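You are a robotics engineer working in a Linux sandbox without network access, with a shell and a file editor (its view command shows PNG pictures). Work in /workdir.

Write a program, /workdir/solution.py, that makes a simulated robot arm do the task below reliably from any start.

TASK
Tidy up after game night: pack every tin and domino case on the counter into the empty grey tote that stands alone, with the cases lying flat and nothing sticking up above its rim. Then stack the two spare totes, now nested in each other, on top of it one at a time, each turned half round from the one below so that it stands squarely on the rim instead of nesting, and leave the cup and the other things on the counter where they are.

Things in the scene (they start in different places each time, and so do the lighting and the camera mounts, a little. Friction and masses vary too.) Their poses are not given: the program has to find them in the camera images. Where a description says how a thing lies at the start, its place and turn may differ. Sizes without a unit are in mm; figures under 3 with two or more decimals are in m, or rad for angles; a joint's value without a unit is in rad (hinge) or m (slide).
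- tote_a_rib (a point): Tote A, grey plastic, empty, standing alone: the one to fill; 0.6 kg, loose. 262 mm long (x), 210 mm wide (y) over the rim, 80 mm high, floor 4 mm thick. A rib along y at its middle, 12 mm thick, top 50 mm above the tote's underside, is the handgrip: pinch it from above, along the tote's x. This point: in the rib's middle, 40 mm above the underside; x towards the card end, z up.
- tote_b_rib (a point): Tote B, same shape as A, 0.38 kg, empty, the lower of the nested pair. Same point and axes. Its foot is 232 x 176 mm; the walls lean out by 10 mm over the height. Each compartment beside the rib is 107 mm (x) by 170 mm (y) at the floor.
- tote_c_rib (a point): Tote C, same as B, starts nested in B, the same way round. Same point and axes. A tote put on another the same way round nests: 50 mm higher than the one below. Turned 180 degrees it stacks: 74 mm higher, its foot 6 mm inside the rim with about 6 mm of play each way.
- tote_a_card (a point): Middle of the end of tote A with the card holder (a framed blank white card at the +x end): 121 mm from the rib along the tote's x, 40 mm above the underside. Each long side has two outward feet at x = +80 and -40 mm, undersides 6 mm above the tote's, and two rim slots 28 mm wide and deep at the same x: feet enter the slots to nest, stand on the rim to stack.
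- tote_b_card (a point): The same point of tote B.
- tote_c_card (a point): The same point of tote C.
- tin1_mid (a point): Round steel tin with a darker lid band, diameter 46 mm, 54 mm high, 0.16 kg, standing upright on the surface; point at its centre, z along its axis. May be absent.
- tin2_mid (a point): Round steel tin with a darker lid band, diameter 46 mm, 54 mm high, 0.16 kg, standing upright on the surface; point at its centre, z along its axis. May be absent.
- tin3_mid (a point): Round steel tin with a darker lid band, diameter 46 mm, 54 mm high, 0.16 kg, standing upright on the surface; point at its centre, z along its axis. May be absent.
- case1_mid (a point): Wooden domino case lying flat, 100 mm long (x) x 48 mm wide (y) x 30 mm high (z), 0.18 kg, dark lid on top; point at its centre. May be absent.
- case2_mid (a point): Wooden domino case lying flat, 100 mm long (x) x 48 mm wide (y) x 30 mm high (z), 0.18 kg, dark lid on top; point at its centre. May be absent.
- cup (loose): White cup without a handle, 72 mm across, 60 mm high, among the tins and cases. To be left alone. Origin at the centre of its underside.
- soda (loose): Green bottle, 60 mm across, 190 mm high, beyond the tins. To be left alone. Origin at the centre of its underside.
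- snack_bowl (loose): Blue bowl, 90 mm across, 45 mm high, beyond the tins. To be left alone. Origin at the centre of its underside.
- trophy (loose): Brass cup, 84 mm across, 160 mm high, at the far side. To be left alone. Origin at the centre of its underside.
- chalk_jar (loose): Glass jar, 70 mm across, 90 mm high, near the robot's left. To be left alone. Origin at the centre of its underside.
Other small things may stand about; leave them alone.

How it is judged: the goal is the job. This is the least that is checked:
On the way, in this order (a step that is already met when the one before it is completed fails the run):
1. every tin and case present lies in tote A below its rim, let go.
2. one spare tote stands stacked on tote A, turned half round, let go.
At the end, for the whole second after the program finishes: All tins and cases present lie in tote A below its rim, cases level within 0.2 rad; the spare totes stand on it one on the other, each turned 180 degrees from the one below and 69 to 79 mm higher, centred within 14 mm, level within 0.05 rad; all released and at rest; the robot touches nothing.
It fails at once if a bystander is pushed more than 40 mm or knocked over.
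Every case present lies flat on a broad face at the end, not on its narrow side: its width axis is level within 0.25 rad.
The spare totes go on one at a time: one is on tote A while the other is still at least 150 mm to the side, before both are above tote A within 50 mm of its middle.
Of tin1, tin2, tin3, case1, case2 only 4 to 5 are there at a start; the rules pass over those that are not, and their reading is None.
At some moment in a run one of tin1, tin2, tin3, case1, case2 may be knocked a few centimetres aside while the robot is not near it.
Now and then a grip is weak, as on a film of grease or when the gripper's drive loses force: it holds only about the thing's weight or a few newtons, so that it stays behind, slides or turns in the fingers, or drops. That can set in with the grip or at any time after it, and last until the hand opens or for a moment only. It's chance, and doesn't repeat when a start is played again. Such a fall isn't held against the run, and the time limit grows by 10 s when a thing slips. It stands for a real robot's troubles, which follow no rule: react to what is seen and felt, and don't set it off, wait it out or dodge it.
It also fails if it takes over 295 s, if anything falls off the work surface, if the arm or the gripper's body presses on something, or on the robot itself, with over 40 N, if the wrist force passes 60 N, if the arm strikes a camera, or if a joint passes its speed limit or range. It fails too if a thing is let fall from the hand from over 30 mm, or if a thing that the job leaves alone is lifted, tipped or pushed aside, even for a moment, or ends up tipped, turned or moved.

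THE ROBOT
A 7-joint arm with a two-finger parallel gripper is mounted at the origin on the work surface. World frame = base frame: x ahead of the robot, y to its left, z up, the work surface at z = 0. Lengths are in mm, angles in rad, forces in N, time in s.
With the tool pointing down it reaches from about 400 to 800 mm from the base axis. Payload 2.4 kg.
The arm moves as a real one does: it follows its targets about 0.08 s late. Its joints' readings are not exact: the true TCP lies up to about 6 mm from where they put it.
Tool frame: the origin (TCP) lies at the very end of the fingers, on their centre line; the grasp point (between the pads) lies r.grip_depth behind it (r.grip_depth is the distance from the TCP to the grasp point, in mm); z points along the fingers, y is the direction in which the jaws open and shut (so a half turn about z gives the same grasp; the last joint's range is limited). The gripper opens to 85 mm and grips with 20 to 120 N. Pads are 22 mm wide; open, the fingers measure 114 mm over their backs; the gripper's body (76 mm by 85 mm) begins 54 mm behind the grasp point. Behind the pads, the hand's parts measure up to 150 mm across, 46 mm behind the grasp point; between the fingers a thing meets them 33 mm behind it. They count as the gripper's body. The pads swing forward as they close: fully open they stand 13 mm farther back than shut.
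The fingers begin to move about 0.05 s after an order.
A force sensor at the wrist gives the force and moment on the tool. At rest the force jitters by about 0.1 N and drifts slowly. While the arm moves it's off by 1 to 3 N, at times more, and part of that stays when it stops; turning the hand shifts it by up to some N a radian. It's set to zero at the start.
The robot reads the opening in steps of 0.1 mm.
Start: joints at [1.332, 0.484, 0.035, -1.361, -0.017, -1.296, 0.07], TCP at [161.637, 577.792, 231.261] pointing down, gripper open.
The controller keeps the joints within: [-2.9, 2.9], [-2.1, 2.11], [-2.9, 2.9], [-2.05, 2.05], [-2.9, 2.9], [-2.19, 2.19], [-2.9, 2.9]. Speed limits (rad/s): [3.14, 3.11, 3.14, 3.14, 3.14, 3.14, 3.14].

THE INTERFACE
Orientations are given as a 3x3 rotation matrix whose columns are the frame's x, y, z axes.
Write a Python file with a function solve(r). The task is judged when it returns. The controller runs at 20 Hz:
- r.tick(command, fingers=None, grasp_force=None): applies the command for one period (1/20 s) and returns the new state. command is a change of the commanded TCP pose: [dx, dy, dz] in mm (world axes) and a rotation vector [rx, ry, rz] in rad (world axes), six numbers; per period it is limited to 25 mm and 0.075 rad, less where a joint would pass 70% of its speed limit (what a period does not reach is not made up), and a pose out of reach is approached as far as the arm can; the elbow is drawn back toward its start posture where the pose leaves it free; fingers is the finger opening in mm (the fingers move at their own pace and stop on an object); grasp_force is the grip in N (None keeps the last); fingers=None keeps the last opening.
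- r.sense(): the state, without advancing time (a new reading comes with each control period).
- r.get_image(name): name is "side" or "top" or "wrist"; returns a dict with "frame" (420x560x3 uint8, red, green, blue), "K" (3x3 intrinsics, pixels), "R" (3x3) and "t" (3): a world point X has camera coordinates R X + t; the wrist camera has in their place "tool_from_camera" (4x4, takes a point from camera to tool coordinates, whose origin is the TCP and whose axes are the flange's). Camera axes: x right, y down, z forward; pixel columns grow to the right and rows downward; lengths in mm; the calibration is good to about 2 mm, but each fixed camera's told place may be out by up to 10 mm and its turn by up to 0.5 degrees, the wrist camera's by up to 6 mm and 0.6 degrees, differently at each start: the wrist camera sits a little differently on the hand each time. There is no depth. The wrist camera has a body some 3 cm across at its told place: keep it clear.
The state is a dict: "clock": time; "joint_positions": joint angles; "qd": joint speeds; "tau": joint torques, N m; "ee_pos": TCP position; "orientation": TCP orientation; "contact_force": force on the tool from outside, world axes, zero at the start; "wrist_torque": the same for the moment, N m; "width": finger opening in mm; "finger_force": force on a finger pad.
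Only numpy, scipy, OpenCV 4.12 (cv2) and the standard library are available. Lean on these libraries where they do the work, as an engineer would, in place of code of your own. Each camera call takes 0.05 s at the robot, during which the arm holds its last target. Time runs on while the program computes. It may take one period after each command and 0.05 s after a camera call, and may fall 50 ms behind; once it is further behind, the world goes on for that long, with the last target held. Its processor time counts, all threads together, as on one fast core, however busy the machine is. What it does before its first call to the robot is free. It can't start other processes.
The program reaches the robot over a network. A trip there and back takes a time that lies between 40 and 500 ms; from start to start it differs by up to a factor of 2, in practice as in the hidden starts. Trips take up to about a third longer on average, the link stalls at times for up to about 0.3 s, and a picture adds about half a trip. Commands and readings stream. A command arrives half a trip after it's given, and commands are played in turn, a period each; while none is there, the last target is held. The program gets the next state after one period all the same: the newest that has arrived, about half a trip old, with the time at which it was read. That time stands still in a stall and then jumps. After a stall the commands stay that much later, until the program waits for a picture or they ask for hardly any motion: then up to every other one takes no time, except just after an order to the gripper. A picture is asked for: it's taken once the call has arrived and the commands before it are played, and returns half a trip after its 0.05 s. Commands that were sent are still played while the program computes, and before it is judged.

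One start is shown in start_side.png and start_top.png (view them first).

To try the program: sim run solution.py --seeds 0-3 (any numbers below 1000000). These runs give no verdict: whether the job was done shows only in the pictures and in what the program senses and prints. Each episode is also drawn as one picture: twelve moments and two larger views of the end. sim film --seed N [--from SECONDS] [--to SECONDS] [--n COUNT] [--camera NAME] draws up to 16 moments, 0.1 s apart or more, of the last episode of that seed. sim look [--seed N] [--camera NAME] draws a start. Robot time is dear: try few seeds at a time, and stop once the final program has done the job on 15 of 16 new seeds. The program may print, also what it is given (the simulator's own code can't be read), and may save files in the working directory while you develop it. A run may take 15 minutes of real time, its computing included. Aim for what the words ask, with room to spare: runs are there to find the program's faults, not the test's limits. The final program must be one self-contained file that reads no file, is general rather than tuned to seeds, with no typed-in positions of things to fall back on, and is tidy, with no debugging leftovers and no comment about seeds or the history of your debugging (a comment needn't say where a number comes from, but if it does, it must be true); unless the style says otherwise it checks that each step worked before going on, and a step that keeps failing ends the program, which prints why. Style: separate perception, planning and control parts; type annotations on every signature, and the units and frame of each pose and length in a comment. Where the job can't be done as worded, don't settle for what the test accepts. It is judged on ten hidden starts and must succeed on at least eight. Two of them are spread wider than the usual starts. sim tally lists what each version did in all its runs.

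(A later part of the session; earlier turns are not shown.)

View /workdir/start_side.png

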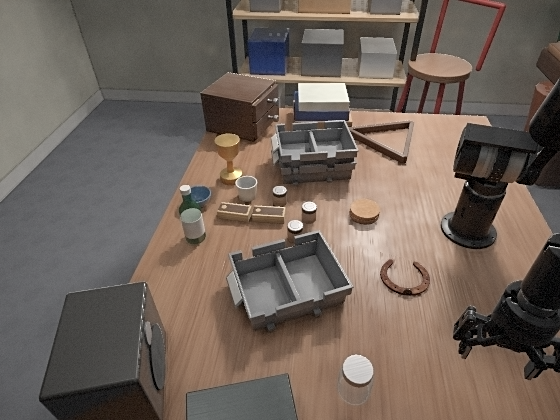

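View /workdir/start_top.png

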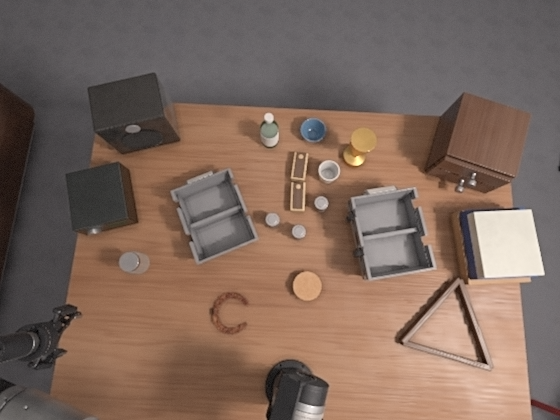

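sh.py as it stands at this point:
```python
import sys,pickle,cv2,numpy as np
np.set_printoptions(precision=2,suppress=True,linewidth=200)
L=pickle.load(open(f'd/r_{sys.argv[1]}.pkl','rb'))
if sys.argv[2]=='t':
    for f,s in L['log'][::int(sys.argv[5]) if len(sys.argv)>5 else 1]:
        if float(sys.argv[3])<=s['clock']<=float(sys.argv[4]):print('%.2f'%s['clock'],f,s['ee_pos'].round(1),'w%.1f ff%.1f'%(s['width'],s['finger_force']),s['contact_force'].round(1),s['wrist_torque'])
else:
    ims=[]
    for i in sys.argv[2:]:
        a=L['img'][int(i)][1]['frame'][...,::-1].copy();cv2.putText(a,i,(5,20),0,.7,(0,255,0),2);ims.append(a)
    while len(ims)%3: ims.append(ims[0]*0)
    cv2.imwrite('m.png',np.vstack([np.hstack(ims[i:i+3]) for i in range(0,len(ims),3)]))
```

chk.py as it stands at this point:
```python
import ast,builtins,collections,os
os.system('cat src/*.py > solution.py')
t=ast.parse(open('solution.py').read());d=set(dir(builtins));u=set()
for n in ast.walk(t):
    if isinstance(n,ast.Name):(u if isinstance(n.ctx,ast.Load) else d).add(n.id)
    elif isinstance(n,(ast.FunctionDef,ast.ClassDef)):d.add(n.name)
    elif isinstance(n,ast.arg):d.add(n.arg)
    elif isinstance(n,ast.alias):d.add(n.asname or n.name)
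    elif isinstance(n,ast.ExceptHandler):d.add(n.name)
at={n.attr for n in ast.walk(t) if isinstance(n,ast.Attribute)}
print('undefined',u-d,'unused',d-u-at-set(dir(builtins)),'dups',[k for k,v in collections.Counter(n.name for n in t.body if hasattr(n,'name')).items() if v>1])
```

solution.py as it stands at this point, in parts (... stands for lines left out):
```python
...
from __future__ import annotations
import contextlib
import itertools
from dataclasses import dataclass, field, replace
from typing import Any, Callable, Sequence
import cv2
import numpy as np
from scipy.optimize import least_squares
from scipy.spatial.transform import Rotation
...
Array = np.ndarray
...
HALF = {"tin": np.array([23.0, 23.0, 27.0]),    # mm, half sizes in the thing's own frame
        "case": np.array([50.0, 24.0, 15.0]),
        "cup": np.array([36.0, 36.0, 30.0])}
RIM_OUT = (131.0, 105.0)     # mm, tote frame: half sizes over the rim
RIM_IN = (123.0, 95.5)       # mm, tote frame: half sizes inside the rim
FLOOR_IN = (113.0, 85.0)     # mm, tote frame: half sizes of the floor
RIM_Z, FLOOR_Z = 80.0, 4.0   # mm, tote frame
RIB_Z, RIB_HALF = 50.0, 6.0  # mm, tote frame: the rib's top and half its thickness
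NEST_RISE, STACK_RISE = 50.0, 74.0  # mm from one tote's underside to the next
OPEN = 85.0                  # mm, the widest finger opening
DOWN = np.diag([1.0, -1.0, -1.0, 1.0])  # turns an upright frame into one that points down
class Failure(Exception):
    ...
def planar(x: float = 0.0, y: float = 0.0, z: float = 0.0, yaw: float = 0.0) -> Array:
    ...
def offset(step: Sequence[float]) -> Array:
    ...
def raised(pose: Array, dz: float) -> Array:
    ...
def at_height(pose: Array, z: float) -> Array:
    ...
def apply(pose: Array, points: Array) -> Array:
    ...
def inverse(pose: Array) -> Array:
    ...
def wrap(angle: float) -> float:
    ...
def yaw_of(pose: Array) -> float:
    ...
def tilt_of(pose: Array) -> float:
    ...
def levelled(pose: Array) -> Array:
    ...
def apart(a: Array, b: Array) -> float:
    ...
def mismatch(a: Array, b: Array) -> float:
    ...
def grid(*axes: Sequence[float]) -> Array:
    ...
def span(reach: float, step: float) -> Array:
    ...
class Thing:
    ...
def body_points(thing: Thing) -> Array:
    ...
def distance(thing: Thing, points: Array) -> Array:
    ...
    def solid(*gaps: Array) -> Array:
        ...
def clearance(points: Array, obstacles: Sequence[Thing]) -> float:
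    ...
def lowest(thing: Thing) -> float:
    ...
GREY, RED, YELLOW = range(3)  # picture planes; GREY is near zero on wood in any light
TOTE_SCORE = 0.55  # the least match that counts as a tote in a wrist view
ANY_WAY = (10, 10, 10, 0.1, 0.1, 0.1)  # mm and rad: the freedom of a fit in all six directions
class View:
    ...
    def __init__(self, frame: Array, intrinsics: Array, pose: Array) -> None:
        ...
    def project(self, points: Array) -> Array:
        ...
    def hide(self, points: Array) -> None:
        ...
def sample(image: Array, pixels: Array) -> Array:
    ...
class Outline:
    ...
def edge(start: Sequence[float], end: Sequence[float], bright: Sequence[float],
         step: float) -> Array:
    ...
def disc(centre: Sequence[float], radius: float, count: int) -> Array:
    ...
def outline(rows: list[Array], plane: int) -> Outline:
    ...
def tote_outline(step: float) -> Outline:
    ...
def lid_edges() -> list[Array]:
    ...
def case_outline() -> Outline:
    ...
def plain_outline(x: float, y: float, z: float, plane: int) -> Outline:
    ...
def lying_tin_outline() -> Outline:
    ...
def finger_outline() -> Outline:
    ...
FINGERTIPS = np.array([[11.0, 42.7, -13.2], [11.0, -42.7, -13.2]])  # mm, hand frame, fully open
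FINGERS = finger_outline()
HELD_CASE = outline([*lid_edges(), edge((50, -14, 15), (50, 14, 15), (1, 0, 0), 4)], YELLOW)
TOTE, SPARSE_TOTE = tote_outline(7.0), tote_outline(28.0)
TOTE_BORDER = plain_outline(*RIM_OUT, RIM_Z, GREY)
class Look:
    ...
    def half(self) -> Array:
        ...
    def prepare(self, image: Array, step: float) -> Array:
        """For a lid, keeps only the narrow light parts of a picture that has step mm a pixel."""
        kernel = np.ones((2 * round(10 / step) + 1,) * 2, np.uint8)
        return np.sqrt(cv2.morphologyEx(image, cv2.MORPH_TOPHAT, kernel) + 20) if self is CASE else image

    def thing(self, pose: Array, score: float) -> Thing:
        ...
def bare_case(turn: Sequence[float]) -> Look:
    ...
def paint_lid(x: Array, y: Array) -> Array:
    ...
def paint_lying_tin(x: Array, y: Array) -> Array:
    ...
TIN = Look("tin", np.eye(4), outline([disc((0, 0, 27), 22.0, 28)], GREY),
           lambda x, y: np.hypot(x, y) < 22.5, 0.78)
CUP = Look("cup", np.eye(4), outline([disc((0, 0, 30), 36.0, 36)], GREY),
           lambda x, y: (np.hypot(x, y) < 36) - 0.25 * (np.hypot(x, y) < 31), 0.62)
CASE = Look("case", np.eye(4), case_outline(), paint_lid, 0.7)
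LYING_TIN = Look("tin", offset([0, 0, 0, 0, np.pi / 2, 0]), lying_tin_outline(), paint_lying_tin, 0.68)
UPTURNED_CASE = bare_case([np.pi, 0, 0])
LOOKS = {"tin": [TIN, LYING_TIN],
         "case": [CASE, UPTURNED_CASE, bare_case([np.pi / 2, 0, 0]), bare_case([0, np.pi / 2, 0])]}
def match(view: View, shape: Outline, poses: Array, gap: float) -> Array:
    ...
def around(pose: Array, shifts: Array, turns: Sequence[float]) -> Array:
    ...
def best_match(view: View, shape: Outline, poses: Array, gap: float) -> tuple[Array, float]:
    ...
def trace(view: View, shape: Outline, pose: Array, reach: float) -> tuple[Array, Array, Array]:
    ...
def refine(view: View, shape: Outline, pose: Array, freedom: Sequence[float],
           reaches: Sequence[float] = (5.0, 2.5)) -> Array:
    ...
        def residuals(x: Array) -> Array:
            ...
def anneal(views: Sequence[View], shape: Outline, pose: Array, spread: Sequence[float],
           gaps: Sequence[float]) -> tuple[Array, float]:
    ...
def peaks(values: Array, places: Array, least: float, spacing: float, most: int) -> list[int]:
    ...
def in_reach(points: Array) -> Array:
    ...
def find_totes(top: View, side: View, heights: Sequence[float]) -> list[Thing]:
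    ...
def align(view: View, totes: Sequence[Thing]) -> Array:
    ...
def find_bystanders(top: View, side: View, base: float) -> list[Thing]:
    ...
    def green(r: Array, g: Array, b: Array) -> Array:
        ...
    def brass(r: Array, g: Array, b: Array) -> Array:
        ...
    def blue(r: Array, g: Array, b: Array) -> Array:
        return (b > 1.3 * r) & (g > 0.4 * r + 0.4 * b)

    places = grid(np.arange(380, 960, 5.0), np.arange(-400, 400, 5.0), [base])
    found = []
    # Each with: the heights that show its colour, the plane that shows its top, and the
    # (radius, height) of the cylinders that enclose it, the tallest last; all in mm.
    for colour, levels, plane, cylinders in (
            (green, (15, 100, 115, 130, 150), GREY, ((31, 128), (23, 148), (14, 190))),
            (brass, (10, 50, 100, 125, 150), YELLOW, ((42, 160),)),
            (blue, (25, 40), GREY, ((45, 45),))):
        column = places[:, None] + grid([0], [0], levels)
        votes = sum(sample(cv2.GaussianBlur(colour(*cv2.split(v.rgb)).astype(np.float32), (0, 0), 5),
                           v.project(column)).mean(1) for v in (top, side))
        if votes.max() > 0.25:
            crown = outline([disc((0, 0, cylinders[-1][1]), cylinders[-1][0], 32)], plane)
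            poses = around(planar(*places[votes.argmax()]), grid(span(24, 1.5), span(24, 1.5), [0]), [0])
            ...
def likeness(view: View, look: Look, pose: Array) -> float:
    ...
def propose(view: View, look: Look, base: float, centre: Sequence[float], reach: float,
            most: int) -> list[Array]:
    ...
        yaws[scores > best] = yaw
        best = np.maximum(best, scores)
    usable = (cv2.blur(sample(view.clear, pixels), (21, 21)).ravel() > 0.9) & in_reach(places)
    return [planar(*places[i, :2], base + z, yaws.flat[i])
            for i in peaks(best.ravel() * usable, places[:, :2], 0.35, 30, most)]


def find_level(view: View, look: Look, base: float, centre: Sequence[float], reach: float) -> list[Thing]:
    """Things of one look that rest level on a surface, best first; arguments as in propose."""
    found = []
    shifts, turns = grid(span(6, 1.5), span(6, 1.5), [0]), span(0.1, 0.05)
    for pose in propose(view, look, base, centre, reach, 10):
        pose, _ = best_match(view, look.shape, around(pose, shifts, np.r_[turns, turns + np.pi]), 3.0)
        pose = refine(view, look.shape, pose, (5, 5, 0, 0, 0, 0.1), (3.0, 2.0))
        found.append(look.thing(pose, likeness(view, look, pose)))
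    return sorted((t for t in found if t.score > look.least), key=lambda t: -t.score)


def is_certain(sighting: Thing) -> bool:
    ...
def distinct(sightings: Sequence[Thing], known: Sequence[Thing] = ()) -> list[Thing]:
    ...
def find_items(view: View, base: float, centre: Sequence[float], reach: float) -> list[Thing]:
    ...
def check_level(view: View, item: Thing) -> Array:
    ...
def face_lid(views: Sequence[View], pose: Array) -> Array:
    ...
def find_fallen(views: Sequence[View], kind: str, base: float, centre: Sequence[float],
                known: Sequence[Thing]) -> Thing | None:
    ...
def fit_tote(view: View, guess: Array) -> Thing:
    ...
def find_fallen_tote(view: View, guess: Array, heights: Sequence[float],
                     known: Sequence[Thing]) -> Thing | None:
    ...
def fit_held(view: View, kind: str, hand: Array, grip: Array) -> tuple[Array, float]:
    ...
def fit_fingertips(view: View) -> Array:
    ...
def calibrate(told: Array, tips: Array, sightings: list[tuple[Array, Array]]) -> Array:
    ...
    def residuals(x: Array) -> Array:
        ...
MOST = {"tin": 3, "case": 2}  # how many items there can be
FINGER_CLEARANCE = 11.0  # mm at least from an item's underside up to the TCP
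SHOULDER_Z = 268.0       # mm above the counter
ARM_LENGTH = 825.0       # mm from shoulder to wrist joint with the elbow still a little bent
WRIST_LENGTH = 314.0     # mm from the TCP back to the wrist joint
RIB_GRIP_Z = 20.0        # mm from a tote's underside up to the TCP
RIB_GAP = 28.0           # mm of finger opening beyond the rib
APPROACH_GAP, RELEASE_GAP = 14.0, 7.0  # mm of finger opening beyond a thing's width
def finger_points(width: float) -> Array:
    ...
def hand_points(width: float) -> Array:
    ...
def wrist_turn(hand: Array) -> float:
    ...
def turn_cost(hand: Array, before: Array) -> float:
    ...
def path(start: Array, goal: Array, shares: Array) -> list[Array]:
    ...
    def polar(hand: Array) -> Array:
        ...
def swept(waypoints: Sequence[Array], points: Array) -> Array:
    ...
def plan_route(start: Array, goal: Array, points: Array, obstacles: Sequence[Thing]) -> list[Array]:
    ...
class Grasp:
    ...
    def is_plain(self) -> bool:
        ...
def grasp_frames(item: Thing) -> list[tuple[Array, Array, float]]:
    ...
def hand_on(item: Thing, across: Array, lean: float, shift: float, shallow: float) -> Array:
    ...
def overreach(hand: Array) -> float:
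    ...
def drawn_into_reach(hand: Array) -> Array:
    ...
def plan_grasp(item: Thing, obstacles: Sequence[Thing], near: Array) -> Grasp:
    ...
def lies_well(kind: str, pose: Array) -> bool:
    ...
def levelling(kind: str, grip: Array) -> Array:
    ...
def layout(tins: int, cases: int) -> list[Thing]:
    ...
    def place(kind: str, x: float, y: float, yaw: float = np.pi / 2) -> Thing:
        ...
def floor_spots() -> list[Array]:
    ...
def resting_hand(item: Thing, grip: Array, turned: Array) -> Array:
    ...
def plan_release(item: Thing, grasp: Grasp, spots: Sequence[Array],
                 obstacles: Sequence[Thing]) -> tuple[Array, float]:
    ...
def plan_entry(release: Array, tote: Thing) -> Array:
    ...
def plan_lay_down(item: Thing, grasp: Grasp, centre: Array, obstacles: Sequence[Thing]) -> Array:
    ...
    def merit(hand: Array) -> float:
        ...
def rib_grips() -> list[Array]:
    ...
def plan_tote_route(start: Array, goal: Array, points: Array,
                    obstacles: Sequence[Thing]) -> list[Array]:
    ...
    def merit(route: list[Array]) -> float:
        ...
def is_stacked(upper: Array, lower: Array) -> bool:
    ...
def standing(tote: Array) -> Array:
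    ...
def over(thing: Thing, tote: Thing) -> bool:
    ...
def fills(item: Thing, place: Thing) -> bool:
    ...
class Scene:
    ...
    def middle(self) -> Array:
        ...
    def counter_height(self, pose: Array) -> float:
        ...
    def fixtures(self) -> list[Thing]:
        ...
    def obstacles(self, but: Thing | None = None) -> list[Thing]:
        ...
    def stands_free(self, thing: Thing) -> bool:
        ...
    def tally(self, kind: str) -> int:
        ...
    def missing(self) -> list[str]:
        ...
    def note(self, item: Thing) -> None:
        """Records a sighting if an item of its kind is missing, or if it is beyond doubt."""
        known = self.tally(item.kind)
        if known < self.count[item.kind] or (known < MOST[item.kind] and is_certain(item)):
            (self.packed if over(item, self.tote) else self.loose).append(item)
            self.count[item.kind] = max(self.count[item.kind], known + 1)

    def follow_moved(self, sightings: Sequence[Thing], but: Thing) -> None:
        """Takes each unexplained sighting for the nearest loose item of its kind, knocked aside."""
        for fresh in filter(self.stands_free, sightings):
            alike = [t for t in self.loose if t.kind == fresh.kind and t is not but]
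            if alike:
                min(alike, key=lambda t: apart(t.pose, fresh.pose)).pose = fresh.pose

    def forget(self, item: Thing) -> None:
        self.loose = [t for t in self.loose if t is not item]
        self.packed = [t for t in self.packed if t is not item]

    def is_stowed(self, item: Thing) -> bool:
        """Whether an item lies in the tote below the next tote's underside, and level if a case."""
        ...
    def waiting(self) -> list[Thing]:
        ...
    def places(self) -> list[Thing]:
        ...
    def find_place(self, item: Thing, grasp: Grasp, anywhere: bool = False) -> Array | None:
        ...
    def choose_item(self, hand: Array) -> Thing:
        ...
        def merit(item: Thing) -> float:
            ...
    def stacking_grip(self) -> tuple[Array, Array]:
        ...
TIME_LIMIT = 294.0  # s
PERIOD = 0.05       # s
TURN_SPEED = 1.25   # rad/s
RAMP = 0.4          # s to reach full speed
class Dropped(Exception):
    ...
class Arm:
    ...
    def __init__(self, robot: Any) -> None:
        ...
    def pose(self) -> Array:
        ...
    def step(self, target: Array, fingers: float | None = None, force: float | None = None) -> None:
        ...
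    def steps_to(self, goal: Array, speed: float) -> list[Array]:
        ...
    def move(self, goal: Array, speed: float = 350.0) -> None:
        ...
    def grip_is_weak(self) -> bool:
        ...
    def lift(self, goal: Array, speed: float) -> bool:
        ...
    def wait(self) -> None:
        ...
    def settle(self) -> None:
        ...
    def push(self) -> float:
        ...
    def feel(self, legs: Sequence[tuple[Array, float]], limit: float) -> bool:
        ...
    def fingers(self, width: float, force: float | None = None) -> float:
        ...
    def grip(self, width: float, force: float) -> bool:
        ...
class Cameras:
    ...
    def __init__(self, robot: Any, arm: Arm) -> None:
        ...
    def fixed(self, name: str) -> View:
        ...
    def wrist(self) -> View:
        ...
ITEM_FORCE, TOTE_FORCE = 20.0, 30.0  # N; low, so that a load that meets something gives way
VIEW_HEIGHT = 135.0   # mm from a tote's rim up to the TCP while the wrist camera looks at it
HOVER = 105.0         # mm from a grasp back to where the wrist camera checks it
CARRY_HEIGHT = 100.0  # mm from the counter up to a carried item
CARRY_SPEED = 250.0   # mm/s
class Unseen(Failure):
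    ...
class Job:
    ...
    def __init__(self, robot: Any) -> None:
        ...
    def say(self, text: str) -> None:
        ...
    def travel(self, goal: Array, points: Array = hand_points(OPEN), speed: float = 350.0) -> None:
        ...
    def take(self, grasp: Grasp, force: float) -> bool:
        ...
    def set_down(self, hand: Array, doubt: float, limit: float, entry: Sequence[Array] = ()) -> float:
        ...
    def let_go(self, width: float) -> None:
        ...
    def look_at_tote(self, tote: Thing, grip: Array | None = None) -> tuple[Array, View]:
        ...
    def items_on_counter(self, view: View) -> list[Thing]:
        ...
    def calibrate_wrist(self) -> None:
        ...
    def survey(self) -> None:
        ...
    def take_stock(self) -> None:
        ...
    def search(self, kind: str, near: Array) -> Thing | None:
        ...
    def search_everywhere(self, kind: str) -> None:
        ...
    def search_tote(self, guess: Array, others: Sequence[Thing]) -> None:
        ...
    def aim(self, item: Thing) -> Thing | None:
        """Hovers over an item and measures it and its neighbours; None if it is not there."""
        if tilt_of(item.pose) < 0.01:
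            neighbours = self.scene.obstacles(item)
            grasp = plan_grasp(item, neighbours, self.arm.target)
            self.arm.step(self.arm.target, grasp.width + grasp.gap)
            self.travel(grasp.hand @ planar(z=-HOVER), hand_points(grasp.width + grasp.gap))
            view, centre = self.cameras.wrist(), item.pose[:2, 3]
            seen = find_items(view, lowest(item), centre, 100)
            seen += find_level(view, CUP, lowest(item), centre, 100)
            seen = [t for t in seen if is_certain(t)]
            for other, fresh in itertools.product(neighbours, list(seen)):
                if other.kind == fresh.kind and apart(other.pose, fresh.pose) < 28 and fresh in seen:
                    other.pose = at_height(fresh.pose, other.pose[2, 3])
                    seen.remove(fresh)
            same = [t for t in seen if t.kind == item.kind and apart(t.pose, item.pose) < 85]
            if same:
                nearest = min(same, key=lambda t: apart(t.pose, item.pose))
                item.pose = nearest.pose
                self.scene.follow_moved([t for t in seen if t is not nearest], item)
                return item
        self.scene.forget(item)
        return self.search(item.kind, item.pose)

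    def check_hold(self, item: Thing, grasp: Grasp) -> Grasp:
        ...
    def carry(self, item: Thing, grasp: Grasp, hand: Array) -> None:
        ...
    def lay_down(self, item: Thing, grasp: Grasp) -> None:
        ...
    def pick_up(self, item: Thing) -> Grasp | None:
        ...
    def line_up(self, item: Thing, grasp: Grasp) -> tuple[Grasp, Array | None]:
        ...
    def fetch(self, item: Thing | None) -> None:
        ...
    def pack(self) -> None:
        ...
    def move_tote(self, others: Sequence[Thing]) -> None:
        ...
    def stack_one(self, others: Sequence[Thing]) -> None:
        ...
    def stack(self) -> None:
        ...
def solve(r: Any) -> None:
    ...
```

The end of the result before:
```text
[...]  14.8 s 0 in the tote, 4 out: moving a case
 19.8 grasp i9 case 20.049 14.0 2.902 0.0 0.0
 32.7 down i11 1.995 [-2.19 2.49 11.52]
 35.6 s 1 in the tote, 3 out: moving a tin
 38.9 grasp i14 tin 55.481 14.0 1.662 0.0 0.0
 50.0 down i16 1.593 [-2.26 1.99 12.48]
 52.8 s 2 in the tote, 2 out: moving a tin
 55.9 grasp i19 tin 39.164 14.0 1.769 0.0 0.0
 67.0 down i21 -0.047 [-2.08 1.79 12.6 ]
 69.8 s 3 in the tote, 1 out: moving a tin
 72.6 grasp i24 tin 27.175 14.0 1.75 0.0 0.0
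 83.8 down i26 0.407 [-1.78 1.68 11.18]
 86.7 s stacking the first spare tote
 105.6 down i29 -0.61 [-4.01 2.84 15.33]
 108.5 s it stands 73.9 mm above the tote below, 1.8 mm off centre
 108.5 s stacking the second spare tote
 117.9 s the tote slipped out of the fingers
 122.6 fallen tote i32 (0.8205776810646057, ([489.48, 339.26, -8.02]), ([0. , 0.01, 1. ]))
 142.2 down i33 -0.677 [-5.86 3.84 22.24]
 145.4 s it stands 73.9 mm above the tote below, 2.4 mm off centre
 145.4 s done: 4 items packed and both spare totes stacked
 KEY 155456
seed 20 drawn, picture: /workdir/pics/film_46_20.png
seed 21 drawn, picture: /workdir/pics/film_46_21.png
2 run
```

```bash
cd /workdir; python3 sh.py 155456 t 116.4 118 2; python3 - <<'E'
def rep(s,a,b):
    assert a in s,a
    return s.replace(a,b,1)
s=open('src/2_plan.py').read()
s=s[:s.index("    def follow_moved")]+s[s.index("    def forget("):]
open('src/2_plan.py','w').write(s)
s=open('src/4_task.py').read()
s=rep(s,"                self.scene.follow_moved([t for t in seen if t is not nearest], item)\n","                # Whatever else is new has been knocked here, and must be kept clear of.\n                self.scene.loose += [t for t in seen if t is not nearest and self.scene.stands_free(t)]\n")
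open('src/4_task.py','w').write(s)
s=open('src/1_percep.py').read()
s=rep(s,"        kernel = np.ones((2 * round","        if self is not CASE:\n            return image\n        kernel = np.ones((2 * round");s=rep(s," + 20) if self is CASE else image"," + 20)")
s=rep(s,"            poses = around(planar(*places[votes.argmax()]), grid(span(24, 1.5), span(24, 1.5), [0]), [0])","            shifts = grid(span(24, 1.5), span(24, 1.5), [0])\n            poses = around(planar(*places[votes.argmax()]), shifts, [0])")
s=rep(s,"def find_level(view: View, look: Look, base: float, centre: Sequence[float], reach","def find_level(view: View, look: Look, base: float, centre: Sequence[float],\n               reach")
open('src/1_percep.py','w').write(s)
E
cat src/*.py | grep -v 'DEBUG(' > solution.py; sed -n '/^# Perception/,/^def find_totes/p;/^def find_fallen(/,/^def fit_tote/p' solution.py | head -150;  sed -n '/^# Planning/,/^class Scene/p' solution.py
```

```text
116.47 None [487.6 338.4  13.3] w27.9 ff0.0 [-0.3  0.2  0.2] [-0.02 -0.01 -0.01]
116.56 None [487.6 338.4  13.1] w14.2 ff0.9 [0.1 0.5 0.9] [-0.09  0.12 -0.02]
116.66 None [487.7 338.4  13.2] w11.6 ff31.8 [-1.2 -0.5  2.7] [-0.21  0.28 -0.01]
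116.77 None [487.7 338.5  13.2] w11.6 ff31.9 [-1.4 -0.4  2.8] [-0.22  0.31 -0.03]
116.86 None [487.8 338.5  13.2] w11.6 ff32.0 [-1.6 -0.8  3.2] [-0.26  0.35 -0.02]
116.96 None [487.8 338.5  13.2] w11.6 ff32.0 [-1.5 -0.8  3.1] [-0.27  0.35 -0.03]
117.07 None [487.8 338.5  13.1] w11.6 ff31.9 [-1.3 -0.8  2.5] [-0.23  0.27 -0.03]
117.08 None [487.8 338.5  13.1] w11.6 ff31.9 [-1.  -0.6  2.1] [-0.24  0.25 -0.03]
117.08 None [487.8 338.5  13.1] w11.6 ff31.9 [-1.  -0.6  2.1] [-0.24  0.25 -0.03]
117.36 None [487.3 338.4  14.5] w11.5 ff29.7 [-0.3  0.4 -2.6] [-0.02  0.04 -0.02]
117.47 None [487.2 338.3  15.5] w11.5 ff29.2 [ 0.3  0.8 -2.9] [ 0.05 -0.09 -0.  ]
117.55 None [487.  338.2  20.3] w11.5 ff29.2 [-0.1  0.4 -3.1] [ 0.05 -0.06 -0.01]
117.67 None [487.3 338.1  32.5] w11.2 ff29.2 [-0.5 -0.7 -2.3] [-0.06  0.07 -0.  ]
117.75 None [487.7 338.4  42.8] w10.6 ff29.1 [-0.6  0.3 -2.2] [-0.05  0.07 -0.01]
117.86 None [488.3 338.9  56.5] w0.1 ff0.0 [-0.8  1.1 -0.1] [ 0.   -0.01 -0.01]
117.96 None [488.2 338.8  68.4] w0.0 ff0.0 [-0.3  0.8  0.4] [ 0.   -0.01 -0.01]
# Perception
# ======================================================================================

GREY, RED, YELLOW = range(3)  # picture planes; GREY is near zero on wood in any light
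TOTE_SCORE = 0.55  # the least match that counts as a tote in a wrist view
ANY_WAY = (10, 10, 10, 0.1, 0.1, 0.1)  # mm and rad: the freedom of a fit in all six directions


class View:
    """A picture with its calibration."""

    def __init__(self, frame: Array, intrinsics: Array, pose: Array) -> None:
        self.frame, self.intrinsics = frame, np.asarray(intrinsics, float)
        self.pose = pose  # the camera in the world
        self.rgb = cv2.GaussianBlur(frame.astype(np.float32), (0, 0), 0.7)
        red, green, blue = cv2.split(self.rgb)
        self.planes = 2.2 * (blue - 0.58 * red), red, 3 * (green - blue)
        self.clear = np.ones(frame.shape[:2], np.float32)  # 0 where the hand is in the way

    def project(self, points: Array) -> Array:
        """Pixels of world points (..., 3) mm."""
        ray = apply(inverse(self.pose), points) @ self.intrinsics.T
        return ray[..., :2] / np.maximum(ray[..., 2:], 1.0)

    def hide(self, points: Array) -> None:
        """Marks the convex hull of world points (mm) as covered."""
        cv2.fillConvexPoly(self.clear, cv2.convexHull(self.project(points).astype(np.int32)), 0.0)


def sample(image: Array, pixels: Array) -> Array:
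    """Interpolated values at pixels (rows, columns, 2); zero outside the picture."""
    pixels = pixels.astype(np.float32)
    return np.concatenate([cv2.remap(image, pixels[i:i + 30000], None, cv2.INTER_LINEAR)
                           for i in range(0, len(pixels), 30000)])


@dataclass
class Outline:
    """Points on a thing's visible edges, in its own frame."""
    points: Array  # (n, 3) mm
    along: Array   # (n, 3) unit vectors along the edge
    bright: Array  # (n, 3) unit vectors towards the edge's brighter side
    plane: int     # the picture plane in which the edges show


def edge(start: Sequence[float], end: Sequence[float], bright: Sequence[float],
         step: float) -> Array:
    """Outline rows (point, along, bright) about step mm apart on a straight edge."""
    run = np.subtract(end, start)
    count = max(round(np.linalg.norm(run) / step), 1)
    points = np.add(start, np.outer((np.arange(count) + 0.5) / count, run))
    return np.c_[points, np.tile(np.r_[run / np.linalg.norm(run), bright], (count, 1))]


def disc(centre: Sequence[float], radius: float, count: int) -> Array:
    """Outline rows round a bright disc that faces z."""
    angle = np.linspace(0, 2 * np.pi, count, endpoint=False)
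    out = np.c_[np.cos(angle), np.sin(angle), np.zeros(count)]
    return np.c_[np.add(centre, radius * out), np.cross([0, 0, 1], out), -out]


def outline(rows: list[Array], plane: int) -> Outline:
    return Outline(*np.hsplit(np.vstack(rows), 3), plane)


def tote_outline(step: float) -> Outline:
    """Both edges of the rim and of the rib, and the ends of the rim slots."""
    rows = []
    for s in (1, -1):
        for x, z, bright, y in ((RIM_OUT[0], RIM_Z, -s, 102), (RIM_IN[0], RIM_Z, s, 92),
                                (RIB_HALF, RIB_Z, -s, 80)):
            rows.append(edge((s * x, -y, z), (s * x, y, z), (bright, 0, 0), step))
        for (a, b), (y, bright) in itertools.product(((-121, -56), (-24, 64), (96, 121)),
                                                     ((RIM_OUT[1], -s), (RIM_IN[1], s))):
            rows.append(edge((a, s * y, RIM_Z), (b, s * y, RIM_Z), (0, bright, 0), step))
        for x, bright in ((-54, -1), (-26, 1), (66, -1), (94, 1)):
            rows.append(edge((x, s * 97, RIM_Z), (x, s * 104, RIM_Z), (bright, 0, 0), step / 3))
    return outline(rows, GREY)


def lid_edges() -> list[Array]:
    """Outline rows where a case's dark lid meets its light frame, and round the light spot."""
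    return [disc((36, 0, 15), 9, 12), edge((-44, -14, 15), (-44, 14, 15), (-1, 0, 0), 4),
            *(edge((-40, 18 * s, 15), (47, 18 * s, 15), (0, s, 0), 7) for s in (1, -1))]


def case_outline() -> Outline:
    """The lid's edges and the outside of the frame, which runs round three sides of it."""
    sides = [edge((-47, 24 * s, 15), (47, 24 * s, 15), (0, -s, 0), 12) for s in (1, -1)]
    return outline([*lid_edges(), *sides, edge((-50, -21, 15), (-50, 21, 15), (1, 0, 0), 8)], RED)


def plain_outline(x: float, y: float, z: float, plane: int) -> Outline:
    """A bright rectangle of half sizes x and y mm at the height z mm."""
    step = (x + y) / 12
    return outline([e for s in (1, -1) for e in (
        edge((s * x, -y, z), (s * x, y, z), (-s, 0, 0), step),
        edge((-x, s * y, z), (x, s * y, z), (0, -s, 0), step))], plane)


def lying_tin_outline() -> Outline:
    """The shiny wall of a tin that lies along x, between its bottom and the dark lid band."""
    rows = [edge((-25, 20 * s, 8), (13, 20 * s, 8), (0, -s, 0), 6) for s in (1, -1)]
    for (x, bright), a in itertools.product(((-27, 1), (15, -1)), span(0.6, 0.12)):
        rows.append([x, 22 * np.sin(a), 22 * np.cos(a), 0, np.cos(a), -np.sin(a), bright, 0, 0])
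    return outline(rows, GREY)


def finger_outline() -> Outline:
    """The tips of the fully open fingers against the counter, in the hand's frame."""
    rows = []
    for x, y, z in FINGERTIPS:
        s = np.sign(y)
        rows += [edge((-8, y, z), (8, y, z), (0, 0, 1), 1.5),
                 edge((-x, y, z - 4), (-x, y, z - 22), (-1, 0, 0), 2.0),
                 edge((x, y + s, z), (x, y + 6 * s, z), (1, 0, 0), 0.6)]
    return outline(rows, RED)


FINGERTIPS = np.array([[11.0, 42.7, -13.2], [11.0, -42.7, -13.2]])  # mm, hand frame, fully open
FINGERS = finger_outline()
HELD_CASE = outline([*lid_edges(), edge((50, -14, 15), (50, 14, 15), (1, 0, 0), 4)], YELLOW)
TOTE, SPARSE_TOTE = tote_outline(7.0), tote_outline(28.0)
TOTE_BORDER = plain_outline(*RIM_OUT, RIM_Z, GREY)


@dataclass
class Look:
    """How a thing appears from above in one resting attitude, in an upright frame at its centre."""
    kind: str
    rest: Array                             # the thing's pose in that frame
    shape: Outline
    paint: Callable[[Array, Array], Array]  # brightness at x, y mm
    least: float                            # the least score that counts as a sighting

    def half(self) -> Array:
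        """Half sizes in mm along the upright frame's axes."""
        return abs(self.rest[:3, :3]) @ HALF[self.kind]

    def prepare(self, image: Array, step: float) -> Array:
        """For a lid, keeps only the narrow light parts of a picture that has step mm a pixel."""
        if self is not CASE:
            return image
        kernel = np.ones((2 * round(10 / step) + 1,) * 2, np.uint8)
        return np.sqrt(cv2.morphologyEx(image, cv2.MORPH_TOPHAT, kernel) + 20)

    def thing(self, pose: Array, score: float) -> Thing:
        return Thing(self.kind, pose @ self.rest, HALF[self.kind], score)


# Planning
# ======================================================================================

MOST = {"tin": 3, "case": 2}  # how many items there can be
FINGER_CLEARANCE = 11.0  # mm at least from an item's underside up to the TCP
SHOULDER_Z = 268.0       # mm above the counter
ARM_LENGTH = 825.0       # mm from shoulder to wrist joint with the elbow still a little bent
WRIST_LENGTH = 314.0     # mm from the TCP back to the wrist joint
RIB_GRIP_Z = 20.0        # mm from a tote's underside up to the TCP
RIB_GAP = 28.0           # mm of finger opening beyond the rib
APPROACH_GAP, RELEASE_GAP = 14.0, 7.0  # mm of finger opening beyond a thing's width


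def finger_points(width: float) -> Array:
    """Points on the +y finger and its linkage (mm, hand frame) at an opening in mm."""
    retreat = 57.2 - np.sqrt(57.5 ** 2 - (width / 2 - 5.7) ** 2)  # the pads swing on a link
    back = np.arange(0, 101, 5.0)
    thick = np.interp(back, [0, 10, 15, 47, 100], [8, 8, 14.5, 32, 70 - width / 2])
    broad = np.interp(back, [0, 20, 50, 70], [11, 11, 14, 20])
    return np.vstack([np.c_[x * broad, width / 2 + y * thick, -retreat - back]
                      for x, y in ((-1, 0), (1, 0), (-1, 1), (0, 1), (1, 1))])


def hand_points(width: float) -> Array:
    """Points on the fingers, the body, the wrist and the camera (mm, hand frame)."""
    finger = finger_points(width)
    body = [disc((0, 0, z), 43, 16)[:, :3] * [0.9, 1, 1] for z in range(-73, -160, -20)]
    wrist = [disc((0, 0, z), 52, 16)[:, :3] for z in range(-160, -380, -50)]
    camera = grid([60, 82, 104], [-28, -7, 14], [-123, -163])
    return np.vstack([finger, finger * [1, -1, 1], camera, *body, *wrist])


def wrist_turn(hand: Array) -> float:
    """The hand's turn from the outward direction: about minus the last joint's angle."""
    return wrap(yaw_of(hand) - np.arctan2(hand[1, 3], hand[0, 3]))


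def turn_cost(hand: Array, before: Array) -> float:
    """Grows with the turn of the wrist between two hand poses, and steeply near its limit."""
    turn = wrist_turn(hand)
    return abs(turn - wrist_turn(before)) + 6 * max(abs(turn) - 2.1, 0)


def path(start: Array, goal: Array, shares: Array) -> list[Array]:
    """Hand poses at shares (0 to 1) of the way, on an arc about the base, within the wrist's range."""
    def polar(hand: Array) -> Array:
        x, y, z = hand[:3, 3]
        lean = Rotation.from_matrix((inverse(levelled(hand) @ DOWN) @ hand)[:3, :3]).as_rotvec()
        return np.r_[np.hypot(x, y), np.arctan2(y, x), z, wrist_turn(hand), lean]

    first, last = polar(start), polar(goal)
    return [planar(yaw=p[1]) @ planar(p[0], 0, p[2], p[3]) @ DOWN @ offset([0, 0, 0, *p[4:]])
            for p in first + np.outer(shares, last - first)]


def swept(waypoints: Sequence[Array], points: Array) -> Array:
    """World points that hand-frame points (mm) pass on the way through the waypoints."""
    return np.vstack([apply(hand, points) for a, b in zip(waypoints, waypoints[1:])
                      for hand in path(a, b, np.linspace(0, 1, 18))])


def plan_route(start: Array, goal: Array, points: Array, obstacles: Sequence[Thing]) -> list[Array]:
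    """Waypoints that keep hand-frame points clear: direct, by way of the robot's side, or above."""
    wanted = min(20.0, *(clearance(apply(end, points), obstacles) - 1 for end in (start, goal)))
    high = max(start[2, 3], goal[2, 3])
    drawn_in = at_height(start, high)
    drawn_in[:2, 3] *= 1 - 80 / np.linalg.norm(drawn_in[:2, 3])
    routes = [[goal], [at_height(start, high), at_height(goal, high), goal], [drawn_in, goal]]
    routes += [[at_height(start, high + dz), at_height(goal, high + dz), goal] for dz in (60, 130)]
    gaps = []
    for route in routes:
        gaps.append(clearance(swept([start, *route], points), obstacles))
        if gaps[-1] >= wanted:
            break
    return routes[int(np.argmax(gaps))]


@dataclass
class Grasp:
    hand: Array    # world
    grip: Array    # the thing's pose in the hand's frame
    width: float   # mm, the thing's size between the pads
    gap: float     # mm of opening beyond that on the way in
    room: float    # mm between the opened hand and the nearest other thing

    def is_plain(self) -> bool:
        """Whether the thing is held squarely and at its middle."""
        return bool(abs(self.grip[2, :3]).max() > 0.995 and abs(self.grip[0, 3]) < 8)


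def grasp_frames(item: Thing) -> list[tuple[Array, Array, float]]:
    """Ways to close on an item: (item's pose, world direction of the jaws, width in mm)."""
    pose = item.pose
    if item.kind == "case":
        jaw = 1 if abs(pose[2, 1]) < 0.75 else 2
        return [(pose, side * pose[:3, jaw], 2 * item.half[jaw]) for side in (1, -1)]
    step = np.pi / 12 if tilt_of(pose) < 0.3 else np.pi
    turns = np.arctan2(pose[2, 1], pose[2, 0]) + np.arange(0, 2 * np.pi, step)
    return [(own, own[:3, 1], 2 * item.half[1]) for own in (pose @ planar(yaw=a) for a in turns)]


def hand_on(item: Thing, across: Array, lean: float, shift: float, shallow: float) -> Array:
    """A hand pose on an item with the jaws along across (world).

    It is square to the item but for a lean about the jaws, lies shift mm off the item's middle, and
    gives up the share shallow of the usual overlap of pads and item."""
    plumb = across * across[2] - [0, 0, 1]
    ahead = max((side * axis for side in (1, -1) for axis in item.pose[:3, :3].T), key=plumb.dot)
    top = float(abs(ahead @ item.pose[:3, :3]) @ item.half)
    depth = min(28.0, 2 * top - FINGER_CLEARANCE) * (1 - shallow) - top
    if item.kind == "tin" and tilt_of(item.pose) > np.pi / 4:
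        depth = 11.0  # mm past the axis, so that the pads reach round the widest part
    hand = np.eye(4)
    hand[:3] = np.c_[np.cross(across, ahead), across, ahead, item.pose[:3, 3]]
    return hand @ offset([shift, 0, depth, 0, lean, 0])


def overreach(hand: Array) -> float:
    """How far in mm the wrist joint would be outside the ring that it reaches with ease."""
    return max(abs(np.hypot(*apply(hand, np.array([0, 0, -WRIST_LENGTH]))[:2]) - 595) - 195, 0.0)


def drawn_into_reach(hand: Array) -> Array:
    """A high, upright hand pose, moved towards the base if the arm would have to stretch."""
    limit = np.sqrt(ARM_LENGTH ** 2 - (hand[2, 3] + WRIST_LENGTH - SHOULDER_Z) ** 2)
    return planar(*hand[:2, 3] * min(limit / np.hypot(*hand[:2, 3]) - 1, 0)) @ hand


def plan_grasp(item: Thing, obstacles: Sequence[Thing], near: Array) -> Grasp:
    """The grasp from above with room for the hand and little turn from the hand pose near.

    Where room is short it opens the fingers less, grips higher up or off the middle, or leans."""
    obstacles = [o for o in obstacles if distance(o, item.pose[None, :3, 3])[0] < 170]
    delicate = [o for o in obstacles if o.kind in ("cup", "bystander")]
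    shifts = (0, 18, -18, 36, -36) if item.kind == "case" else (0,)
    options = []
    for variants in ([(APPROACH_GAP, 0, 0, 0)], [(8, 0, 0, 0.2)],
                     grid([9], (0, 0.2, -0.2, 0.45, -0.45), shifts, [0.15])):
        for (gap, lean, shift, shallow), (own, across, width) in itertools.product(
                variants, grasp_frames(item)):
            hand = hand_on(replace(item, pose=own), across, lean, shift, shallow)
            points = apply(hand, hand_points(width + gap))
            points = np.vstack([points, points - 50 * hand[:3, 2]]) if lean else points
            room, margin = clearance(points, obstacles), clearance(points, delicate)
            flaw = (4 * max(9 - margin, 0) + max(5 - room, 0) + 0.5 * overreach(hand)
                    + 60 * max(tilt_of(hand) - 0.5, 0))
            merit = (0.5 * min(room, 14) - flaw - 1.2 * turn_cost(hand, near) - 15 * shallow
                     - 0.25 * abs(shift) - 16 * abs(lean))
            options.append((merit, flaw, Grasp(hand, inverse(hand) @ own, width, gap, room)))
        _, flaw, best = max(options, key=lambda option: option[0])
        if flaw == 0:
            break
    return best


def lies_well(kind: str, pose: Array) -> bool:
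    """Whether an item with this pose is a level case, or a tin on its end or its side."""
    return tilt_of(pose) < 0.15 or (kind == "tin" and not 0.3 < tilt_of(pose) < 1.3)


def levelling(kind: str, grip: Array) -> Array:
    """The hand's orientation, leaning about its jaws within reason, that holds an item level."""
    period = np.pi / 2 if kind == "tin" else np.pi
    pitch = (np.arctan2(grip[0, 2], grip[2, 2]) + period / 2) % period - period / 2
    return DOWN @ offset([0, 0, 0, 0, -np.clip(pitch, -0.5, 0.5), 0])


def layout(tins: int, cases: int) -> list[Thing]:
    """A place on the floor for every item (tote frame, y along the jaws), in the order of filling."""
    def place(kind: str, x: float, y: float, yaw: float = np.pi / 2) -> Thing:
        return Thing(kind, planar(x, y, FLOOR_Z, yaw))

    if tins > 2 and cases > 1:  # one case lies crosswise, with a tin on either side
        return [place("case", 59.7, 0, 0.0), place("case", -60, -28), place("tin", -58, 55),
                place("tin", 58, 55), place("tin", 58, -55)]
    if cases > 1:
        return [place("case", 60, -28), place("case", -60, -28), place("tin", -58, 55),
                place("tin", 58, 55)]
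    return [place("case", -60, -28), place("tin", -58, 55), place("tin", 58, 42),
            place("tin", 58, -42)]


def floor_spots() -> list[Array]:
    """Places all along both compartments (tote frame, y along the jaws), the ends first."""
    spots = grid([-59.7, 59.7], span(57, 4.75), [FLOOR_Z], [np.pi / 2, 0])
    return [planar(*spot) for spot in sorted(spots, key=lambda spot: (spot[0], -abs(spot[1])))]


def resting_hand(item: Thing, grip: Array, turned: Array) -> Array:
    """The hand, turned as given, relative to the spot on which the held item comes to rest."""
    held = replace(item, pose=turned @ grip)
    return planar(*-held.pose[:2, 3], -lowest(held)) @ turned


def plan_release(item: Thing, grasp: Grasp, spots: Sequence[Array],
                 obstacles: Sequence[Thing]) -> tuple[Array, float]:
    """The hand pose that sets an item on the first spot with room, else on the one with the most.

    spots: level poses on the floor, y along the jaws. Also returns the room in mm."""
    points = np.vstack([hand_points(grasp.width), apply(grasp.grip, body_points(item))])
    resting, options = resting_hand(item, grasp.grip, levelling(item.kind, grasp.grip)), []
    for spot in spots:
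        hands = [spot @ planar(yaw=turn) @ resting for turn in (0, np.pi)]
        for hand in sorted(hands, key=lambda h: turn_cost(h, grasp.hand)):
            room = min(clearance(apply(hand, points), [o]) - 10 * (o.kind == "bystander")
                       for o in obstacles)
            options.append((hand, room - (overreach(hand) if tilt_of(hand) > 0.1 else 0)))
            if options[-1][1] > 2.5:
                return options[-1]
    return max(options, key=lambda option: option[1])


def plan_entry(release: Array, tote: Thing) -> Array:
    """A hand pose on the way in: a little away from the rib, since the walls lean outwards."""
    side = np.sign((inverse(tote.pose) @ release)[0, 3])
    return planar(*(2.5 * side * tote.pose[:2, 0]), 42) @ release


def plan_lay_down(item: Thing, grasp: Grasp, centre: Array, obstacles: Sequence[Thing]) -> Array:
    """A hand pose that sets a badly held item on open counter, tipped so that it settles flat.

    centre: a level pose on the counter near which to look for room."""
    points = np.vstack([hand_points(OPEN), apply(grasp.grip, body_points(item))])
    up = (DOWN @ grasp.grip)[:3, 2]
    axis = np.cross(up * (1 if up[2] > -0.2 else -1), [0, 0, 1])
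    lean = axis / (np.linalg.norm(axis) + 1e-9) * np.clip(tilt_of(grasp.grip) - 0.1, 0, 0.85)
    resting = resting_hand(item, grasp.grip, offset([0, 0, 0, *lean]) @ DOWN)
    resting = raised(resting, max(0.0, 3 - apply(resting, hand_points(grasp.width + 24))[:, 2].min()))

    def merit(hand: Array) -> float:
        return (min(clearance(apply(hand, points), obstacles), 45) - 0.5 * overreach(hand)
                - 3 * turn_cost(hand, grasp.hand) - 0.02 * apart(hand, grasp.hand))

    spots = grid(span(100, 50), span(100, 50), [0], np.arange(8) * np.pi / 4)
    return max((centre @ planar(*spot) @ resting for spot in spots), key=merit)


def rib_grips() -> list[Array]:
    """The two hand poses, in a tote's frame, that pinch the middle of its rib."""
    return [planar(z=RIB_GRIP_Z, yaw=turn) @ DOWN for turn in (np.pi / 2, -np.pi / 2)]


def plan_tote_route(start: Array, goal: Array, points: Array,
                    obstacles: Sequence[Thing]) -> list[Array]:
    """Waypoints for a hand with a tote, which is turned only over the open middle of the counter."""
    if apart(start, goal) < 250 and abs(wrist_turn(start) - wrist_turn(goal)) < 0.6:
        return plan_route(start, goal, points, obstacles)
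    routes = []
    for radius in (520, 480, 440):
        vias = []
        for via, end in zip(path(start, goal, np.array([0.3, 0.7])), (start, goal)):
            x, y = via[:2, 3] * min(radius / np.linalg.norm(via[:2, 3]), 1)
            drift = wrap(np.arctan2(end[1, 3], end[0, 3]) - np.arctan2(y, x))
            turn = np.clip(wrist_turn(end) + drift, -2.8, 2.8)
            vias.append(planar(x, y, via[2, 3], np.arctan2(y, x) + turn) @ DOWN)
        routes.append([*vias, goal])

    def merit(route: list[Array]) -> float:
        """Room on the way; next, little that the tote would land on if it fell."""
        passed = swept([start, *route], points)
        beneath = sum((distance(o, passed * [1, 1, 0] + [0, 0, 20]) < 0).mean() for o in obstacles)
        return min(clearance(passed, obstacles), 30) - 100 * beneath

    return max(routes, key=merit)


def is_stacked(upper: Array, lower: Array) -> bool:
    """Whether a tote stands squarely in the rim of another, turned half round."""
    error = inverse(levelled(lower) @ planar(z=STACK_RISE + RIM_Z, yaw=np.pi)) @ upper @ planar(z=RIM_Z)
    return bool(np.all(abs(error[:3, 3]) < (12, 12, 2.0)) and abs(yaw_of(error)) < 0.1
                and tilt_of(error) < 0.025)


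def standing(tote: Array) -> Array:
    """A measured tote pose, made level about the middle of its rim if it is nearly so."""
    return tote if tilt_of(tote) > 0.025 else raised(levelled(tote @ planar(z=RIM_Z)), -RIM_Z)


def over(thing: Thing, tote: Thing) -> bool:
    """Whether a thing's centre lies within a tote's outline, seen from above."""
    return bool(np.all(abs((inverse(tote.pose) @ thing.pose)[:2, 3]) < RIM_OUT))


def fills(item: Thing, place: Thing) -> bool:
    return item.kind == place.kind and apart(item.pose, place.pose) < 14


@dataclass
class Scene:
```

```bash
cd /workdir; python3 - <<'E'
def rep(s,a,b):
    assert a in s,a
    return s.replace(a,b,1)
s=open('src/2_plan.py').read()
s=rep(s,"    wanted = min(20.0, *(clearance(apply(end, points), obstacles) - 1 for end in (start, goal)))\n","    ends = np.vstack([apply(start, points), apply(goal, points)])\n    wanted = [min(20.0, clearance(ends, [o]) - 2) for o in obstacles]  # mm\n")
s=rep(s,"    drawn_in = at_height(start, high)\n    drawn_in[:2, 3] *= 1 - 80 / np.linalg.norm(drawn_in[:2, 3])","    drawn_in, radius = at_height(start, high), np.hypot(*start[:2, 3])\n    drawn_in[:2, 3] *= max(radius - 80, 430) / radius")
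s=rep(s,'''    gaps = []
    for route in routes:
        gaps.append(clearance(swept([start, *route], points), obstacles))
        if gaps[-1] >= wanted:
            break
    return routes[int(np.argmax(gaps))]''','''    spare = []
    for route in routes:
        passed = swept([start, *route], points)
        spare.append(min(clearance(passed, [o]) - least for o, least in zip(obstacles, wanted)))
        if spare[-1] >= 0:
            break
    return routes[int(np.argmax(spare))]''')
open('src/2_plan.py','w').write(s)
s=open('src/1_percep.py').read()
s=rep(s,"self.frame, self.intrinsics = frame, np","self.intrinsics = np")
open('src/1_percep.py','w').write(s)
E
python3 chk.py; cat src/*.py | grep -v 'DEBUG(' > solution.py; grep -n -i -E "debug|seed" solution.py; md5sum solution.py; sim run solution.py --seeds 100-103 | tee f1.log | grep -v -E "moving a|stacking the|printed"; sim run solution.py --seeds 104-107 | tee f2.log | grep -v -E "moving a|stacking the|printed"
```

```text
undefined {'DEBUG'} unused {None, 'annotations', '_', 'solve', '__init__'} dups []
7030face779cdb1a81d0d749d250bab0  solution.py
seed 100: ran (151.66 s, 6.53 s of it while the program computed)
  peaks (forces smoothed over 0.04 s; joint_speed as a share of its limit): {'wrist_N': 27.0, 'joint_speed': 0.37}
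     127.3 s  it stands 73.6 mm above the tote below, 1.3 mm off centre
     150.3 s  it stands 74.2 mm above the tote below, 1.9 mm off centre
     150.3 s  done: 5 items packed and both spare totes stacked
seed 101: ran (163.9 s, 6.18 s of it while the program computed)
  peaks (forces smoothed over 0.04 s; joint_speed as a share of its limit): {'wrist_N': 21.91, 'joint_speed': 0.36}
     141.3 s  it stands 73.9 mm above the tote below, 2.5 mm off centre
     162.5 s  it stands 74.1 mm above the tote below, 1.2 mm off centre
     162.5 s  done: 5 items packed and both spare totes stacked
seed 102: ran (151.71 s, 6.13 s of it while the program computed)
  peaks (forces smoothed over 0.04 s; joint_speed as a share of its limit): {'wrist_N': 29.44, 'joint_speed': 0.37}
      75.7 s  the tin has shifted in the fingers
     130.1 s  it stands 73.6 mm above the tote below, 1.3 mm off centre
     150.3 s  it stands 74.2 mm above the tote below, 1.9 mm off centre
     150.3 s  done: 5 items packed and both spare totes stacked
seed 103: ran (156.42 s, 7.02 s of it while the program computed)
  peaks (forces smoothed over 0.04 s; joint_speed as a share of its limit): {'wrist_N': 16.4, 'joint_speed': 0.65}
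     134.3 s  it stands 73.4 mm above the tote below, 1.7 mm off centre
     155.1 s  it stands 74.4 mm above the tote below, 2.0 mm off centre
     155.1 s  done: 5 items packed and both spare totes stacked
seed 100 drawn, picture: /workdir/pics/film_50_100.png
seed 101 drawn, picture: /workdir/pics/film_50_101.png
seed 102 drawn, picture: /workdir/pics/film_50_102.png
seed 103 drawn, picture: /workdir/pics/film_50_103.png
4 run
seed 104: ran (164.71 s, 7.37 s of it while the program computed)
  peaks (forces smoothed over 0.04 s; joint_speed as a share of its limit): {'wrist_N': 33.18, 'joint_speed': 0.37}
      21.1 s  the grip missed or is weak
     141.2 s  it stands 74.0 mm above the tote below, 1.5 mm off centre
     163.3 s  it stands 74.2 mm above the tote below, 1.7 mm off centre
     163.3 s  done: 5 items packed and both spare totes stacked
seed 105: ran (145.22 s, 5.14 s of it while the program computed)
  peaks (forces smoothed over 0.04 s; joint_speed as a share of its limit): {'wrist_N': 23.65, 'joint_speed': 0.37}
      79.8 s  the grip is weakening: putting the tin back
      79.9 s  the tin slipped out of the fingers
     123.0 s  it stands 74.0 mm above the tote below, 1.9 mm off centre
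     143.9 s  it stands 74.0 mm above the tote below, 2.7 mm off centre
     143.9 s  done: 4 items packed and both spare totes stacked
seed 106: ran (126.77 s, 5.52 s of it while the program computed)
  peaks (forces smoothed over 0.04 s; joint_speed as a share of its limit): {'wrist_N': 30.33, 'joint_speed': 0.38}
     104.7 s  it stands 74.0 mm above the tote below, 2.4 mm off centre
     125.5 s  it stands 74.0 mm above the tote below, 1.5 mm off centre
     125.5 s  done: 4 items packed and both spare totes stacked
seed 107: ran (154.2 s, 5.88 s of it while the program computed)
  peaks (forces smoothed over 0.04 s; joint_speed as a share of its limit): {'wrist_N': 24.96, 'joint_speed': 0.38}
     128.7 s  it stands 74.0 mm above the tote below, 1.6 mm off centre
     152.8 s  it stands 74.1 mm above the tote below, 1.6 mm off centre
     152.8 s  done: 5 items packed and both spare totes stacked
seed 104 drawn, picture: /workdir/pics/film_54_104.png
seed 105 drawn, picture: /workdir/pics/film_54_105.png
seed 106 drawn, picture: /workdir/pics/film_54_106.png
seed 107 drawn, picture: /workdir/pics/film_54_107.png
4 run
```

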